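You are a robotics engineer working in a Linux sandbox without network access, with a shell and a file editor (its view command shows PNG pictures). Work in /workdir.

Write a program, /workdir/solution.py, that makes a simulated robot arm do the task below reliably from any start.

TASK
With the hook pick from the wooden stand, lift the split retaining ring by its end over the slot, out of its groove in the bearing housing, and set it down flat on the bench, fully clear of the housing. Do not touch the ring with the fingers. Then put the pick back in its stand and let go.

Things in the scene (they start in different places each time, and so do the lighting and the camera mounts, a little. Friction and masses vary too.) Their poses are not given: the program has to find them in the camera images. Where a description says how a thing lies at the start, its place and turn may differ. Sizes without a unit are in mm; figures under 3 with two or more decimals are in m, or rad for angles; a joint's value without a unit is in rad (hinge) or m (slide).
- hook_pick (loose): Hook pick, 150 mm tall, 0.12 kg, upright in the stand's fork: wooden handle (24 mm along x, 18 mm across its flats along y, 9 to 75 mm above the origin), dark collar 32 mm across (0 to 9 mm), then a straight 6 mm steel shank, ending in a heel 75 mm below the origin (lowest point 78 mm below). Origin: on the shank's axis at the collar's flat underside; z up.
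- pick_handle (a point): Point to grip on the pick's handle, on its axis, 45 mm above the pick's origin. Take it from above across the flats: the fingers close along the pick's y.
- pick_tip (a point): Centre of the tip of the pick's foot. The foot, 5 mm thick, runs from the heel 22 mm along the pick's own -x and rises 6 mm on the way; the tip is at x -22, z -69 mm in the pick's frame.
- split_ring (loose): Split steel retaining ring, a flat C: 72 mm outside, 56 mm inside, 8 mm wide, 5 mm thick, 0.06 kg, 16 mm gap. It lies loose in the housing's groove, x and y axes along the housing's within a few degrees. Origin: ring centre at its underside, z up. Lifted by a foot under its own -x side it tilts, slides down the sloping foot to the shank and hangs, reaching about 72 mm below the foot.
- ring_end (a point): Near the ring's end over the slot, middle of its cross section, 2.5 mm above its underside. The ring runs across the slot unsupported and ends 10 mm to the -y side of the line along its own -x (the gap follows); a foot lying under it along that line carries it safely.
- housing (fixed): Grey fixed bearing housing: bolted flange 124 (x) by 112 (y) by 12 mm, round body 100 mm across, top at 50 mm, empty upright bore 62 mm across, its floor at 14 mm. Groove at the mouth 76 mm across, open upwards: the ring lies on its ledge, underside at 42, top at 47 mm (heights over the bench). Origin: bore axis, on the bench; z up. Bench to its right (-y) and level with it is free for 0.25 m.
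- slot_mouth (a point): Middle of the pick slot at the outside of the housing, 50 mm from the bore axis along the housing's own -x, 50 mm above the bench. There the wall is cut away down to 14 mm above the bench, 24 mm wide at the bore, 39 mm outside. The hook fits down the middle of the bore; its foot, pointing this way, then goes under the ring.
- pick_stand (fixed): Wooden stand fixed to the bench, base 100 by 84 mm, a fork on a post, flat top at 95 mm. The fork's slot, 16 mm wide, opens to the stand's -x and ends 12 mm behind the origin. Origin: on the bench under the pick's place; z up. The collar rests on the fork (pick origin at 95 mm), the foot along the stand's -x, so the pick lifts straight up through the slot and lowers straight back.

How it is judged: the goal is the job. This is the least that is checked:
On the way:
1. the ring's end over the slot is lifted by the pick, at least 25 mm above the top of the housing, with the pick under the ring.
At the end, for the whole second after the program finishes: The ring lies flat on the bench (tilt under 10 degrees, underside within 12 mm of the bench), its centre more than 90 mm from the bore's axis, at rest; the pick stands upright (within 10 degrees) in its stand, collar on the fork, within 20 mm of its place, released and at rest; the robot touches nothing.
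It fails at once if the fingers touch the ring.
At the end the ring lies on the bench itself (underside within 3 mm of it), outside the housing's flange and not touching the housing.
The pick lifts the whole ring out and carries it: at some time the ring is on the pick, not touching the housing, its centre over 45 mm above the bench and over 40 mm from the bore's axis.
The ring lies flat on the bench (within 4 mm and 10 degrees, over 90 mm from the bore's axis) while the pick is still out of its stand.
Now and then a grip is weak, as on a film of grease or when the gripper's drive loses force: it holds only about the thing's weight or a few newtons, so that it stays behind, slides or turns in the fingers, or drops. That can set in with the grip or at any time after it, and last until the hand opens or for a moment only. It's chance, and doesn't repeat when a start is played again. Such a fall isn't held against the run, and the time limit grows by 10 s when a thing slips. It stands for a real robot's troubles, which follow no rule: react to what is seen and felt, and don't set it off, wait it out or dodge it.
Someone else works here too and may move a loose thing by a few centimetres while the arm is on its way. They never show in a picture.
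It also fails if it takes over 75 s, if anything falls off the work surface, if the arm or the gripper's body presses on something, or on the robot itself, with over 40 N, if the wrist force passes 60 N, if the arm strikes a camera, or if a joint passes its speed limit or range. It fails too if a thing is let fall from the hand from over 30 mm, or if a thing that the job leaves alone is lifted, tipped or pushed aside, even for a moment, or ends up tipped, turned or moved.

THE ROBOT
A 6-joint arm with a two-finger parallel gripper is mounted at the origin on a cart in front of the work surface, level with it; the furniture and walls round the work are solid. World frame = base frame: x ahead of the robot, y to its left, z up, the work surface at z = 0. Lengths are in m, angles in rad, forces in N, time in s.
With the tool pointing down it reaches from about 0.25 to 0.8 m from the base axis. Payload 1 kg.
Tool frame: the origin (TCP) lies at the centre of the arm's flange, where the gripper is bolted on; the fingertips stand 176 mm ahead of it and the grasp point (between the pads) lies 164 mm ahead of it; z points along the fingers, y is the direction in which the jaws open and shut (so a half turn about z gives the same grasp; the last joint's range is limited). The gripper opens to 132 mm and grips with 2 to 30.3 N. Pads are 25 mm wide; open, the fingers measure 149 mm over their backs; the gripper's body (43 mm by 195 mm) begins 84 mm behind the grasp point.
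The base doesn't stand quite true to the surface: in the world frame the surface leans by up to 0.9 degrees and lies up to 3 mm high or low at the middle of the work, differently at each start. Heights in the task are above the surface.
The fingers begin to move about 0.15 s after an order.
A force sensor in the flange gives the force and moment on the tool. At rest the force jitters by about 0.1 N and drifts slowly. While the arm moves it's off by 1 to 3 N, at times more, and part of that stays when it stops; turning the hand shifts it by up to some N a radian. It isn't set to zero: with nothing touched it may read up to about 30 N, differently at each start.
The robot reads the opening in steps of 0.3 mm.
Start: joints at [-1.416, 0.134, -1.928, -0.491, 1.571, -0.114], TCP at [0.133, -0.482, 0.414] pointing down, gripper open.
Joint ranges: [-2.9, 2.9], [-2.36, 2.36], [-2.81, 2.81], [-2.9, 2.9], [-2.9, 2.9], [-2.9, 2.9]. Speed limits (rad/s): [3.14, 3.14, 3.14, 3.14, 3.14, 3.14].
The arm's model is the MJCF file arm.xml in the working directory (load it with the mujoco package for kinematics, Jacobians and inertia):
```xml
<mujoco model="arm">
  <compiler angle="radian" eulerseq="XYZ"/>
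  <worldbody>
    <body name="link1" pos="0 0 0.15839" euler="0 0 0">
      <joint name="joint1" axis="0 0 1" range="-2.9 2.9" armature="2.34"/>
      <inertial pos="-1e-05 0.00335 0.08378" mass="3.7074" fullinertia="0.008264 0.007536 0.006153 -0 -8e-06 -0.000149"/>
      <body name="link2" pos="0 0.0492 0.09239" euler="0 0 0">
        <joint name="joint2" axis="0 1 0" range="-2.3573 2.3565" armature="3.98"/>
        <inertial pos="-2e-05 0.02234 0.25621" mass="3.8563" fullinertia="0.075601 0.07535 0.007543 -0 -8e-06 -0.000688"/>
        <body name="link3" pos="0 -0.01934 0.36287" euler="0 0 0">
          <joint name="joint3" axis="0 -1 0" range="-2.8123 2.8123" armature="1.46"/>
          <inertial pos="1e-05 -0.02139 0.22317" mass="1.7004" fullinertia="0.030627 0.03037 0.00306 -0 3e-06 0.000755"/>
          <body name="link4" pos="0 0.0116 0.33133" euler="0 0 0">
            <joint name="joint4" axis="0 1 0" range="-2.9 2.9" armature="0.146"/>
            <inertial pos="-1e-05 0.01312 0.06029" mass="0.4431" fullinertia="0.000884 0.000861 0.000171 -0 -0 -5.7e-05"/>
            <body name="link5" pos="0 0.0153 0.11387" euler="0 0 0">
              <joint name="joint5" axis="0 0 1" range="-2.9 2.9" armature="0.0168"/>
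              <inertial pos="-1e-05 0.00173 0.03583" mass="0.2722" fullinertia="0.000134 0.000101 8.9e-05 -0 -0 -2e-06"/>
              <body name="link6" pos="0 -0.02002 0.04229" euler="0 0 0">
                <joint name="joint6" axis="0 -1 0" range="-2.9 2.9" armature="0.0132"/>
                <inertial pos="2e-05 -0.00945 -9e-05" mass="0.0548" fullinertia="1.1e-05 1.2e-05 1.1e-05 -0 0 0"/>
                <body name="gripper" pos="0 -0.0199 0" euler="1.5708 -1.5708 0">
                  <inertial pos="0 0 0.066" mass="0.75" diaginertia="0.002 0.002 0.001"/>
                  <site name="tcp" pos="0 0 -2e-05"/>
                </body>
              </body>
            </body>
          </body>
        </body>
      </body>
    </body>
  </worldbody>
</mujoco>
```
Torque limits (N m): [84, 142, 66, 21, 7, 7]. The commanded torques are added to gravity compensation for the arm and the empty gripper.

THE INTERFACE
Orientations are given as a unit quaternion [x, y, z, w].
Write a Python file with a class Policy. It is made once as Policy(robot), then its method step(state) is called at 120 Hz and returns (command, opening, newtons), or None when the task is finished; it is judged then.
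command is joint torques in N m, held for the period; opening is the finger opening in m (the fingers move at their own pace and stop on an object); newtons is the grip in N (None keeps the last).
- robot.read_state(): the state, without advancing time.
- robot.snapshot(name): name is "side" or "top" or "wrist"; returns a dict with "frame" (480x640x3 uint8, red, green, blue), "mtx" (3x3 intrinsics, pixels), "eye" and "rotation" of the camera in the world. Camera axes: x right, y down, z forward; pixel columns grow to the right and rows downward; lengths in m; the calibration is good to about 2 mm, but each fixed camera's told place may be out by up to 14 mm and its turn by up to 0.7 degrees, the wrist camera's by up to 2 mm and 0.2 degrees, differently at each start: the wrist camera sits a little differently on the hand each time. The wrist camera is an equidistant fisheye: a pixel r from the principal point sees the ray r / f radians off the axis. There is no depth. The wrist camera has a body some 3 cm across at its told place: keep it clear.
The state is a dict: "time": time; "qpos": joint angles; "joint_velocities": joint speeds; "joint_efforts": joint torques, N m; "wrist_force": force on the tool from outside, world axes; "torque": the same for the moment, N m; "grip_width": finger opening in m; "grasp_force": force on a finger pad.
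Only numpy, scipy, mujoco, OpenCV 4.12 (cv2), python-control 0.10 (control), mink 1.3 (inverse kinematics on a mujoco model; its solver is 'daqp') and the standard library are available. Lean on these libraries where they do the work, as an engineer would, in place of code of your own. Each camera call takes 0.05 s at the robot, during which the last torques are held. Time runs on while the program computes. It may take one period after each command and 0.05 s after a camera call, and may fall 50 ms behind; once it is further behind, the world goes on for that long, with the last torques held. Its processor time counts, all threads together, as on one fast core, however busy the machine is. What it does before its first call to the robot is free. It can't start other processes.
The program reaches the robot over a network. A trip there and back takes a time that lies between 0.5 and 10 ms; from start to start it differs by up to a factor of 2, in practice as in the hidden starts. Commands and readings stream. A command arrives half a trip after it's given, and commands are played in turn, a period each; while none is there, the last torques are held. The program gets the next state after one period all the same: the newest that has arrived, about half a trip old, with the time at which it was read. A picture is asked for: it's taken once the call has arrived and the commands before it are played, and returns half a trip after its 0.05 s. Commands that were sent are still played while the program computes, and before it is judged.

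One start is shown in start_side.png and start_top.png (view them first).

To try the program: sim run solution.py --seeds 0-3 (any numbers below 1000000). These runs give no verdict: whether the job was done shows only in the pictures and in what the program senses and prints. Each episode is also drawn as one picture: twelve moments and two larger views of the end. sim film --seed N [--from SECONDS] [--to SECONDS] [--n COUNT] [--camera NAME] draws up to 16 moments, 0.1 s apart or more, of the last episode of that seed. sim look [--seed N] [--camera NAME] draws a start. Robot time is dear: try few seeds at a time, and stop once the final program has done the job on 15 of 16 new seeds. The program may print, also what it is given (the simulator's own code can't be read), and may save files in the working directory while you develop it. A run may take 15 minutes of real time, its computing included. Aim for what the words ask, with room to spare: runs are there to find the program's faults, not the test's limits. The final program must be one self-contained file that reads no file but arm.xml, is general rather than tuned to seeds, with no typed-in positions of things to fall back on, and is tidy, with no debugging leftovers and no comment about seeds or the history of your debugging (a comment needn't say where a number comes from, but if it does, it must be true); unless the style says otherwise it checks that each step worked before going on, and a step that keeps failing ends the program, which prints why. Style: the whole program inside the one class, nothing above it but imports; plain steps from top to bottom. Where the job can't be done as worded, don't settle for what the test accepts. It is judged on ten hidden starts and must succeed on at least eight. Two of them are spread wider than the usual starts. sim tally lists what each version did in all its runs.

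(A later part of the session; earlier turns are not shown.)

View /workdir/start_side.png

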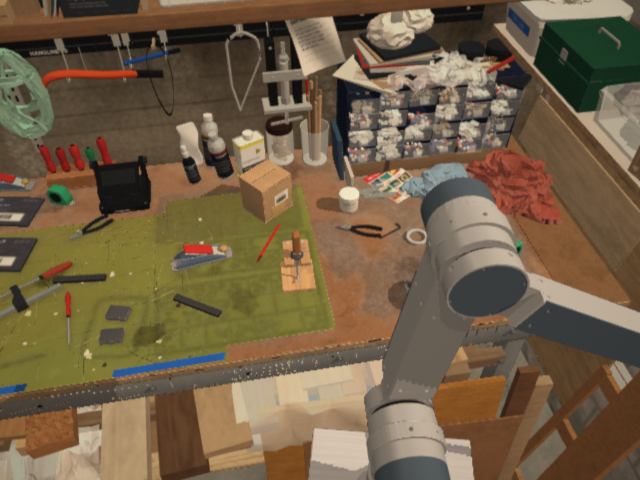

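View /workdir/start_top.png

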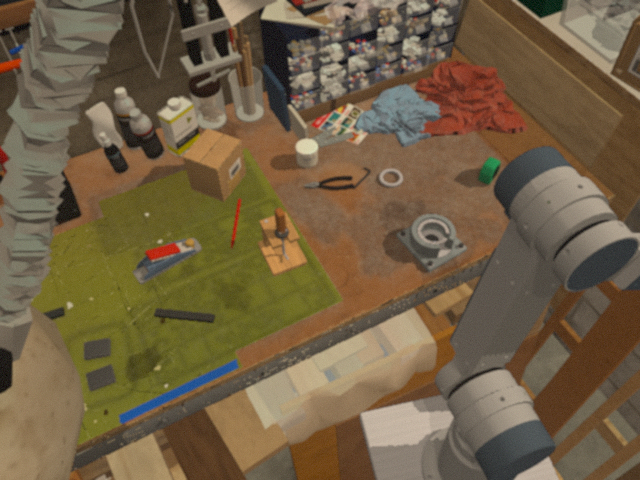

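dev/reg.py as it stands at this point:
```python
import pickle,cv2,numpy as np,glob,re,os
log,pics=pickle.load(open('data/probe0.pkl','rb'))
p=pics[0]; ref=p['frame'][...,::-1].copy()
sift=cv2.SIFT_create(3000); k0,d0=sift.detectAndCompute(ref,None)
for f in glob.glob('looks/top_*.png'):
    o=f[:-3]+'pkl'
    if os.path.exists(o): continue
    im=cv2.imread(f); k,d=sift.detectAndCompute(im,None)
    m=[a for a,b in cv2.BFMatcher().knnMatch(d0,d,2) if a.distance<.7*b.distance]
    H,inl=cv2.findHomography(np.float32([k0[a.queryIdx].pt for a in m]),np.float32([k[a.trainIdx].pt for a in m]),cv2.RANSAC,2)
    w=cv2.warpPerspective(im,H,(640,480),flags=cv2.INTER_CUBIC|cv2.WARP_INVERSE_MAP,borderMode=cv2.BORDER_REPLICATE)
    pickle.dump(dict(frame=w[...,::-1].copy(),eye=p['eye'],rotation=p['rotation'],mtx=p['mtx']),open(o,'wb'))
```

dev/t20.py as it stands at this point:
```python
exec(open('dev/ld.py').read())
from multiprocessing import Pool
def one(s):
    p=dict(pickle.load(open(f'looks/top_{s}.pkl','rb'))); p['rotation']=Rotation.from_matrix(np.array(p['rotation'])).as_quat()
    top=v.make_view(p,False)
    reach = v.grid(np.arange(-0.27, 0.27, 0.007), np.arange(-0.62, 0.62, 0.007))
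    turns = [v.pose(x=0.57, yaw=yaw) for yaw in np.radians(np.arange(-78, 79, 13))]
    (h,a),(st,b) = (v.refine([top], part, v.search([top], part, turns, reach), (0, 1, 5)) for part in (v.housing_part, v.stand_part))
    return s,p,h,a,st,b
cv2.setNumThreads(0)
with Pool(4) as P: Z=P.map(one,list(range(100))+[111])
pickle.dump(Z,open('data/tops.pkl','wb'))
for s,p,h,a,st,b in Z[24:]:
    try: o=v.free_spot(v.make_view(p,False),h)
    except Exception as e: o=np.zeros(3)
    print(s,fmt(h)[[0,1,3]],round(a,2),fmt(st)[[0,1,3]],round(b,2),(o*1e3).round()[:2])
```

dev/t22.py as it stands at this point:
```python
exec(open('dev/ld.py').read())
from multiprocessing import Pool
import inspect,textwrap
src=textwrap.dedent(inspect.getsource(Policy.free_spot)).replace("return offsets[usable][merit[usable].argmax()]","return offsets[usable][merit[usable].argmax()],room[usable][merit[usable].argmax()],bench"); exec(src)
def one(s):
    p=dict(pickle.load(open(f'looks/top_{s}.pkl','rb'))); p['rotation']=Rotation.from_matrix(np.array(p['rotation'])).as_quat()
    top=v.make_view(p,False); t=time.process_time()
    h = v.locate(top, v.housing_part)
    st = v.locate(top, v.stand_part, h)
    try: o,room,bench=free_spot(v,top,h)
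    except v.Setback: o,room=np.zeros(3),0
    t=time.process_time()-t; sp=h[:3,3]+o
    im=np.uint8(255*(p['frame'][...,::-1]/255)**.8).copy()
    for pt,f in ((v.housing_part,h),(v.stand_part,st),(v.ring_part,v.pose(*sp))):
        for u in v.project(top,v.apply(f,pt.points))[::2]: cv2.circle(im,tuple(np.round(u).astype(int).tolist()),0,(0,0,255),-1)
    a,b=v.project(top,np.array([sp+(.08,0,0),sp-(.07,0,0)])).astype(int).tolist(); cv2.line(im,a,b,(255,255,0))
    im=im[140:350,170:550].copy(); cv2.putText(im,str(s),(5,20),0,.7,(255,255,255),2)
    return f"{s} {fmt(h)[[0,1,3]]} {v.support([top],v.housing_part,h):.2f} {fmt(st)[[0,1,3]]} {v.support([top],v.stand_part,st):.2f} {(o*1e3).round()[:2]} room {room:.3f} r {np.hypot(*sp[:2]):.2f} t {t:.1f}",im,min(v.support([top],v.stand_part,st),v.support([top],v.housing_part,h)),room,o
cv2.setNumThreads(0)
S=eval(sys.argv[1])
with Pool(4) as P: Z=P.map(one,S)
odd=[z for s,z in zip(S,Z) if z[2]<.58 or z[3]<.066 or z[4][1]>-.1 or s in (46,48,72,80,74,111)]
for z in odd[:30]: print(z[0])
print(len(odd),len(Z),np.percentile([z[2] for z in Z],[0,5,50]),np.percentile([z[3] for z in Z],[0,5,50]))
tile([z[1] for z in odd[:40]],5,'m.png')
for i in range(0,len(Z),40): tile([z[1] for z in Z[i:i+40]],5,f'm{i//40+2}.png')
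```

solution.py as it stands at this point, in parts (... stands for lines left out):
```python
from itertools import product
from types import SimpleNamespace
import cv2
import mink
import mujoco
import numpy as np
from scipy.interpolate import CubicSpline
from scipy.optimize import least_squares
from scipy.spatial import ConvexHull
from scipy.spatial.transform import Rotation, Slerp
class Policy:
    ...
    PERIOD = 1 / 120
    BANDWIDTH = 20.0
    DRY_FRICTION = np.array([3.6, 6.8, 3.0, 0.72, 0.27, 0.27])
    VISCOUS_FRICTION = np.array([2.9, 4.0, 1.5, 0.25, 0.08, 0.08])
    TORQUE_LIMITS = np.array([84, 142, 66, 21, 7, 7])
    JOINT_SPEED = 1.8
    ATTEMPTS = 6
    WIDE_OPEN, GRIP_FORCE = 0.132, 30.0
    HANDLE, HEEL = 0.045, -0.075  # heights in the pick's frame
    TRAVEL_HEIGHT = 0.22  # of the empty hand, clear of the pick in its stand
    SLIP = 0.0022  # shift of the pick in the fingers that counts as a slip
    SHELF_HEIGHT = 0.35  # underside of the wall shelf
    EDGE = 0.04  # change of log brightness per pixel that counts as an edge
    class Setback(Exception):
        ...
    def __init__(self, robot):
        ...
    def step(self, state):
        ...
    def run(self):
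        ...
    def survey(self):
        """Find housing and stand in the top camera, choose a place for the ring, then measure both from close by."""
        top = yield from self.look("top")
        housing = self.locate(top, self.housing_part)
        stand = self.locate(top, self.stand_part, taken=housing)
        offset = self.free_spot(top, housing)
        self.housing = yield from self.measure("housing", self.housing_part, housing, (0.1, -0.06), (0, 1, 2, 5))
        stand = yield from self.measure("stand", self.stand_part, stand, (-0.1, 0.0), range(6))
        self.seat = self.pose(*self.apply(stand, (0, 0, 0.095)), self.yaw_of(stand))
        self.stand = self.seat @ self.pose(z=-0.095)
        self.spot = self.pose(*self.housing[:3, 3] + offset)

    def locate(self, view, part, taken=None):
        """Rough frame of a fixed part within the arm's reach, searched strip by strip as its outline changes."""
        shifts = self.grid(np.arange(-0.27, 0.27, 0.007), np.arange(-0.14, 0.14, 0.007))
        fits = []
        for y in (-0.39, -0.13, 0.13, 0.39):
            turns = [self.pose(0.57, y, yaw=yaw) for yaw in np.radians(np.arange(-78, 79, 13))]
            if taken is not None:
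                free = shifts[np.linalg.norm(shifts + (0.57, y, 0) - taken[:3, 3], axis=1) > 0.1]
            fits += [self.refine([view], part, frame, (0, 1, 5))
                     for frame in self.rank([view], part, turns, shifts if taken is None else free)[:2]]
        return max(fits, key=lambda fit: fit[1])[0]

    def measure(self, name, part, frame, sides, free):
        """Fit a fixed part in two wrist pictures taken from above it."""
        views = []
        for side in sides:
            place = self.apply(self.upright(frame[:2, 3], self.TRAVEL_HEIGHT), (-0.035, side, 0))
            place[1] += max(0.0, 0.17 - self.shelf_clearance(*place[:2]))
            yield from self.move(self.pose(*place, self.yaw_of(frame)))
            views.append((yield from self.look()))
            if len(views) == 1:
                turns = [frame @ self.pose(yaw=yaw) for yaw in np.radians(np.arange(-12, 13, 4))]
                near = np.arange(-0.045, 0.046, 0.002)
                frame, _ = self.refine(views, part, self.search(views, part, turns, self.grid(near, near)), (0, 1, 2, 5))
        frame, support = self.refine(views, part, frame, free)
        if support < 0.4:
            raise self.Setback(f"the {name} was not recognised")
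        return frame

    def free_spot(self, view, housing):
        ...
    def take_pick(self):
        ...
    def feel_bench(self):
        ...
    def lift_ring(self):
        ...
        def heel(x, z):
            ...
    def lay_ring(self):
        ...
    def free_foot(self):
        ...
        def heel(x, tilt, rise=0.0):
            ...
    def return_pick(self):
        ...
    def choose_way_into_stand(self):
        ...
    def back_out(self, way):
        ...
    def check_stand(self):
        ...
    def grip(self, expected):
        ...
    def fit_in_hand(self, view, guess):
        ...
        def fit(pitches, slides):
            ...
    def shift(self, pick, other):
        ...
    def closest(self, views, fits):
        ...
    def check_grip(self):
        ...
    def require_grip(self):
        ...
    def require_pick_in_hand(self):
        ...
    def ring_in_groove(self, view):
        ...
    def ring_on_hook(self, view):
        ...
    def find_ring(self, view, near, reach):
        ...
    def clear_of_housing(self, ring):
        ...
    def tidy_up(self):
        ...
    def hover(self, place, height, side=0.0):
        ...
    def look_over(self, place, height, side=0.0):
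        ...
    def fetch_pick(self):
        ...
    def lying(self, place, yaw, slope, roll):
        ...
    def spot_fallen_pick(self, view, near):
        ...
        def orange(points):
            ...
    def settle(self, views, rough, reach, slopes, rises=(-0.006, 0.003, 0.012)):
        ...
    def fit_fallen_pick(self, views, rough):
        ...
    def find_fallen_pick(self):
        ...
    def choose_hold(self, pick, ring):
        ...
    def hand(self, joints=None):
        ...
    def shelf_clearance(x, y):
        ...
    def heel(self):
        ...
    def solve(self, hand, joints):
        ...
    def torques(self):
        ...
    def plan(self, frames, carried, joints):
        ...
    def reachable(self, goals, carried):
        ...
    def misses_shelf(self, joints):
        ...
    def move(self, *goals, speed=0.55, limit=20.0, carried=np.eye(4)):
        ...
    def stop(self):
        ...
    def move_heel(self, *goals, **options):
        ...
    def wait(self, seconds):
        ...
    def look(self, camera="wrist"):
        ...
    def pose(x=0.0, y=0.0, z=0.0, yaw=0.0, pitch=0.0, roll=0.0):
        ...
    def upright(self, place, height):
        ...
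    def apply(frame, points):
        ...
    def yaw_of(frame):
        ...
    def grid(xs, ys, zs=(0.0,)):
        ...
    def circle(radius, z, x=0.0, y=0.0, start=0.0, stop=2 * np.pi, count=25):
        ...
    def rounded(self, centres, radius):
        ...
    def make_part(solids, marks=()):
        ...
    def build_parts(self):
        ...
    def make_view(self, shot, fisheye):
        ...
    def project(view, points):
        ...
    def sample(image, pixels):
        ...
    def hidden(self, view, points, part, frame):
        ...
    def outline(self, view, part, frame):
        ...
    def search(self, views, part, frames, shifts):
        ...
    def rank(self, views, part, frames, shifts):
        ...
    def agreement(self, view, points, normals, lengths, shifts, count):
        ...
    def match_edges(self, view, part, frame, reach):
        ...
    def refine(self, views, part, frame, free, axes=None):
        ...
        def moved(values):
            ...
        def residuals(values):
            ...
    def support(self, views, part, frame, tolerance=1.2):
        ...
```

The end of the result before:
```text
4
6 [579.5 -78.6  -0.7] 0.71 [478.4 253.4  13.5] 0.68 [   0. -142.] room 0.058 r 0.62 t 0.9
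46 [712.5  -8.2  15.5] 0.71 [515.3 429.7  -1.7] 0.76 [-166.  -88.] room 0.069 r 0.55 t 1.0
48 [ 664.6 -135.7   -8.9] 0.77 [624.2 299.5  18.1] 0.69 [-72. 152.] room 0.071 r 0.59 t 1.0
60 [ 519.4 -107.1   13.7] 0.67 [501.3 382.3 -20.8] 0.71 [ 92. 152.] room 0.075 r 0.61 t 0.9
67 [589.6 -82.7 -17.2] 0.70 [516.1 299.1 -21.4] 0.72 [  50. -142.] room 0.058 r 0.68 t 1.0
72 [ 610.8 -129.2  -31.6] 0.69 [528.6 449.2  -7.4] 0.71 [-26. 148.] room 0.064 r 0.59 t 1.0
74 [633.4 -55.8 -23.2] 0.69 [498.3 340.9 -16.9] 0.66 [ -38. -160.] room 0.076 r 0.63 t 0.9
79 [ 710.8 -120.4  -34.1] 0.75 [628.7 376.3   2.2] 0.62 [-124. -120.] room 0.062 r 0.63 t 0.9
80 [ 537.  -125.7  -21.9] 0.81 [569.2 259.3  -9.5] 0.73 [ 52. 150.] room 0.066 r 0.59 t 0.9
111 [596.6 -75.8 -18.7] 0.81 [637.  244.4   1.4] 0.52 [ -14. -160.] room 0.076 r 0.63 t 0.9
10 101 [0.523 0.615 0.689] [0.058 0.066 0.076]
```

```bash
cd /workdir && cat > dev/t23.py <<'P'
exec(open('dev/ld.py').read())
from multiprocessing import Pool
import inspect,textwrap
src=textwrap.dedent(inspect.getsource(Policy.locate)).replace("return max(fits, key=lambda fit: fit[1])[0]","return fits"); exec(src)
def one(s):
    p=dict(pickle.load(open(f'looks/top_{s}.pkl','rb'))); p['rotation']=Rotation.from_matrix(np.array(p['rotation'])).as_quat()
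    top=v.make_view(p,False); out=[]; taken=None
    for part in (v.housing_part,v.stand_part):
        F=locate(v,top,part,taken); R=[]
        for f,su in F:
            ag=v.agreement(top,*v.outline(top,part,f),np.zeros((1,3),'f4'),400)[0]
            pk=f@v.pose(z=.095); pa=v.agreement(top,*v.outline(top,v.pick_part,pk),np.float32(v.grid(*[np.arange(-.006,.0061,.002)]*2)),200).max()
            R.append((*fmt(f)[[0,1,3]],su,ag,pa))
        R=np.array(R); taken=F[R[:,4].argmax()][0]; out.append(R)
    return out
cv2.setNumThreads(0); S=list(range(100))+[111]
with Pool(4) as P: Z=P.map(one,S)
for k in (0,1):
  for name,w in (('sup',(1,0,0)),('agr',(0,1,0)),('agr+pick',(0,1,.4)),('all',(.3,1,.3))):
    M=[]
    for z in Z:
        R=z[k]; t=(R[:,4]+k*.3*R[:,5]).argmax(); m=R[:,3:]@w
        other=(np.linalg.norm(R[:,:2]-R[t,:2],axis=1)>25)|(abs(R[:,2]-R[t,2])>12); M.append(m[t]/m[other].max())
    o=np.argsort(M)[:4]; print(k,name,[(S[i],round(float(M[i]),2)) for i in o],np.median(M).round(2))
print(Z[-1][1]); print(Z[74][1])
P
OMP_NUM_THREADS=1 OPENBLAS_NUM_THREADS=1 python dev/t23.py
```

```text
0 sup [(20, 1.12), (92, 1.13), (46, 1.15), (54, 1.16)] 1.61
0 agr [(31, 1.25), (20, 1.28), (99, 1.29), (46, 1.29)] 2.11
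0 agr+pick [(26, 1.24), (34, 1.26), (49, 1.26), (46, 1.26)] 1.81
0 all [(20, 1.23), (46, 1.23), (4, 1.26), (31, 1.26)] 1.82
1 sup [(111, 0.91), (69, 1.16), (37, 1.18), (56, 1.19)] 1.5
1 agr [(111, 1.3), (73, 1.4), (97, 1.46), (56, 1.47)] 1.75
1 agr+pick [(45, 1.72), (41, 1.74), (73, 1.76), (15, 1.77)] 2.27
1 all [(45, 1.58), (111, 1.64), (56, 1.66), (73, 1.66)] 1.94
[[ 622.3   -312.6     53.9      0.359    0.136    0.073]
 [ 702.1   -425.3     25.5      0.281    0.156   -0.032]
 [ 509.1    -16.1    -16.7      0.503    0.174   -0.015]
 [ 308.6    -58.2    -76.7      0.413    0.257    0.041]
 [ 637.     244.4      1.4      0.523    0.132    0.05 ]
 [ 662.9    235.7     15.7      0.388    0.161    0.044]
 [ 514.2    350.9      6.7      0.47     0.333    0.559]
 [ 514.4    350.2      7.7      0.477    0.333    0.563]]
[[ 781.1   -481.5     14.5      0.332    0.161   -0.03 ]
 [ 711.9   -351.2     41.1      0.325    0.145    0.058]
 [ 324.8    -58.8    -75.3      0.412    0.231    0.063]
 [ 341.5    -88.5    -60.8      0.377    0.178    0.047]
 [ 818.9    136.4    -16.5      0.398    0.131    0.126]
 [ 819.1    133.2     76.2      0.349    0.146    0.065]
 [ 498.3    340.9    -16.9      0.665    0.376    0.524]
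 [ 498.2    341.     -17.1      0.663    0.374    0.522]]
```

```bash
cd /workdir && python - <<'P'
exec(open('dev/edit.py').read())
rep("taken=housing)","taken=housing[:3, 3])")
between("    def locate(","    def measure(",'''    def locate(self, view, part, taken=(0, 0, 0)):
        """Rough frame of a fixed part away from a taken place; searched in strips, as its outline varies with place."""
        shifts = self.grid(np.arange(-0.27, 0.27, 0.007), np.arange(-0.14, 0.14, 0.007))
        fits = []
        for middle in self.grid([0.57], (-0.39, -0.13, 0.13, 0.39)):
            turns = [self.pose(*middle, yaw) for yaw in np.radians(np.arange(-78, 79, 13))]
            free = shifts[np.linalg.norm(middle + shifts - taken, axis=1) > 0.1]
            fits += [self.refine([view], part, frame, (0, 1, 5))[0] for frame in self.rank([view], part, turns, free)[:2]]
        return self.search([view], part, fits, np.zeros((1, 3)))

''')
save()
s=open('dev/t22.py').read().replace("v.stand_part, h)","v.stand_part, h[:3,3])"); open('dev/t22.py','w').write(s)
P
for s in $(seq 200 299); do f=$(sim look --seed $s --camera top | awk '{print $2}'); cp $f looks/top_$s.png; done; python dev/reg.py
OMP_NUM_THREADS=1 OPENBLAS_NUM_THREADS=1 python dev/t22.py "list(range(100))+[111]+list(range(200,300))"
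```

View /workdir/m.png

```text
6 [579.5 -78.7  -0.9] 0.70 [478.5 253.4  13.5] 0.68 [   0. -142.] room 0.058 r 0.62 t 1.1
46 [712.5  -8.2  15.5] 0.71 [515.3 429.7  -1.7] 0.76 [-166.  -88.] room 0.069 r 0.55 t 1.1
48 [ 664.6 -135.7   -9. ] 0.77 [624.6 299.7  18.2] 0.69 [-72. 152.] room 0.071 r 0.59 t 1.1
60 [ 519.4 -107.1   13.7] 0.67 [501.3 382.3 -20.8] 0.71 [ 92. 152.] room 0.075 r 0.61 t 1.0
67 [589.6 -82.7 -17.2] 0.70 [516.1 299.1 -21.4] 0.72 [  50. -142.] room 0.058 r 0.68 t 1.1
72 [ 610.7 -129.2  -31.6] 0.68 [528.6 449.2  -7.4] 0.71 [-26. 148.] room 0.064 r 0.59 t 1.4
74 [633.4 -55.8 -23.2] 0.69 [498.3 340.9 -16.9] 0.66 [ -38. -160.] room 0.076 r 0.63 t 1.4
79 [ 710.8 -120.4  -34.1] 0.75 [628.6 376.3   2.2] 0.61 [-124. -120.] room 0.062 r 0.63 t 1.4
80 [ 536.9 -125.7  -21.8] 0.81 [569.2 259.3  -9.6] 0.73 [ 52. 150.] room 0.066 r 0.59 t 1.4
111 [596.6 -75.8 -18.7] 0.81 [514.2 350.9   6.7] 0.47 [ -14. -160.] room 0.076 r 0.63 t 1.4
205 [713.9 -28.3 -41.2] 0.72 [489.6 243.4   3.3] 0.43 [ -88. -152.] room 0.075 r 0.65 t 1.1
210 [656.7 135.5 -11.3] 0.67 [514.7 249.2  -4.7] 0.64 [-136. -134.] room 0.065 r 0.52 t 1.5
234 [677.6 -92.1 -36.1] 0.74 [452.6 358.7  13.9] 0.63 [ -80. -144.] room 0.066 r 0.64 t 1.5
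235 [563.7 -77.3 -41.4] 0.70 [573.8 340.8   0.9] 0.75 [ 38. 160.] room 0.076 r 0.61 t 1.5
251 [682.4 -46.5 -17.4] 0.67 [442.  408.   16.6] 0.70 [-128. -116.] room 0.060 r 0.58 t 1.4
261 [635.   42.3 -13.5] 0.68 [652.2 319.5   3.1] 0.74 [ -22. -146.] room 0.060 r 0.62 t 1.3
263 [551.7 -80.4   3.1] 0.66 [570.8 259.5  15.2] 0.68 [  24. -146.] room 0.062 r 0.62 t 1.4
274 [ 684.8 -120.9  -10.2] 0.75 [555.1 306.3 -16. ] 0.69 [-102.  150.] room 0.076 r 0.58 t 1.5
282 [ 669.1 -100.7  -12.5] 0.75 [572.6 258.6  10.8] 0.70 [-76. 156.] room 0.076 r 0.60 t 1.4
284 [ 592.  -103.6  -13.1] 0.71 [478.9 356.5  11.6] 0.81 [ 18. 152.] room 0.068 r 0.61 t 1.5
20 201 [0.425 0.622 0.685] [0.058 0.066 0.076]
```

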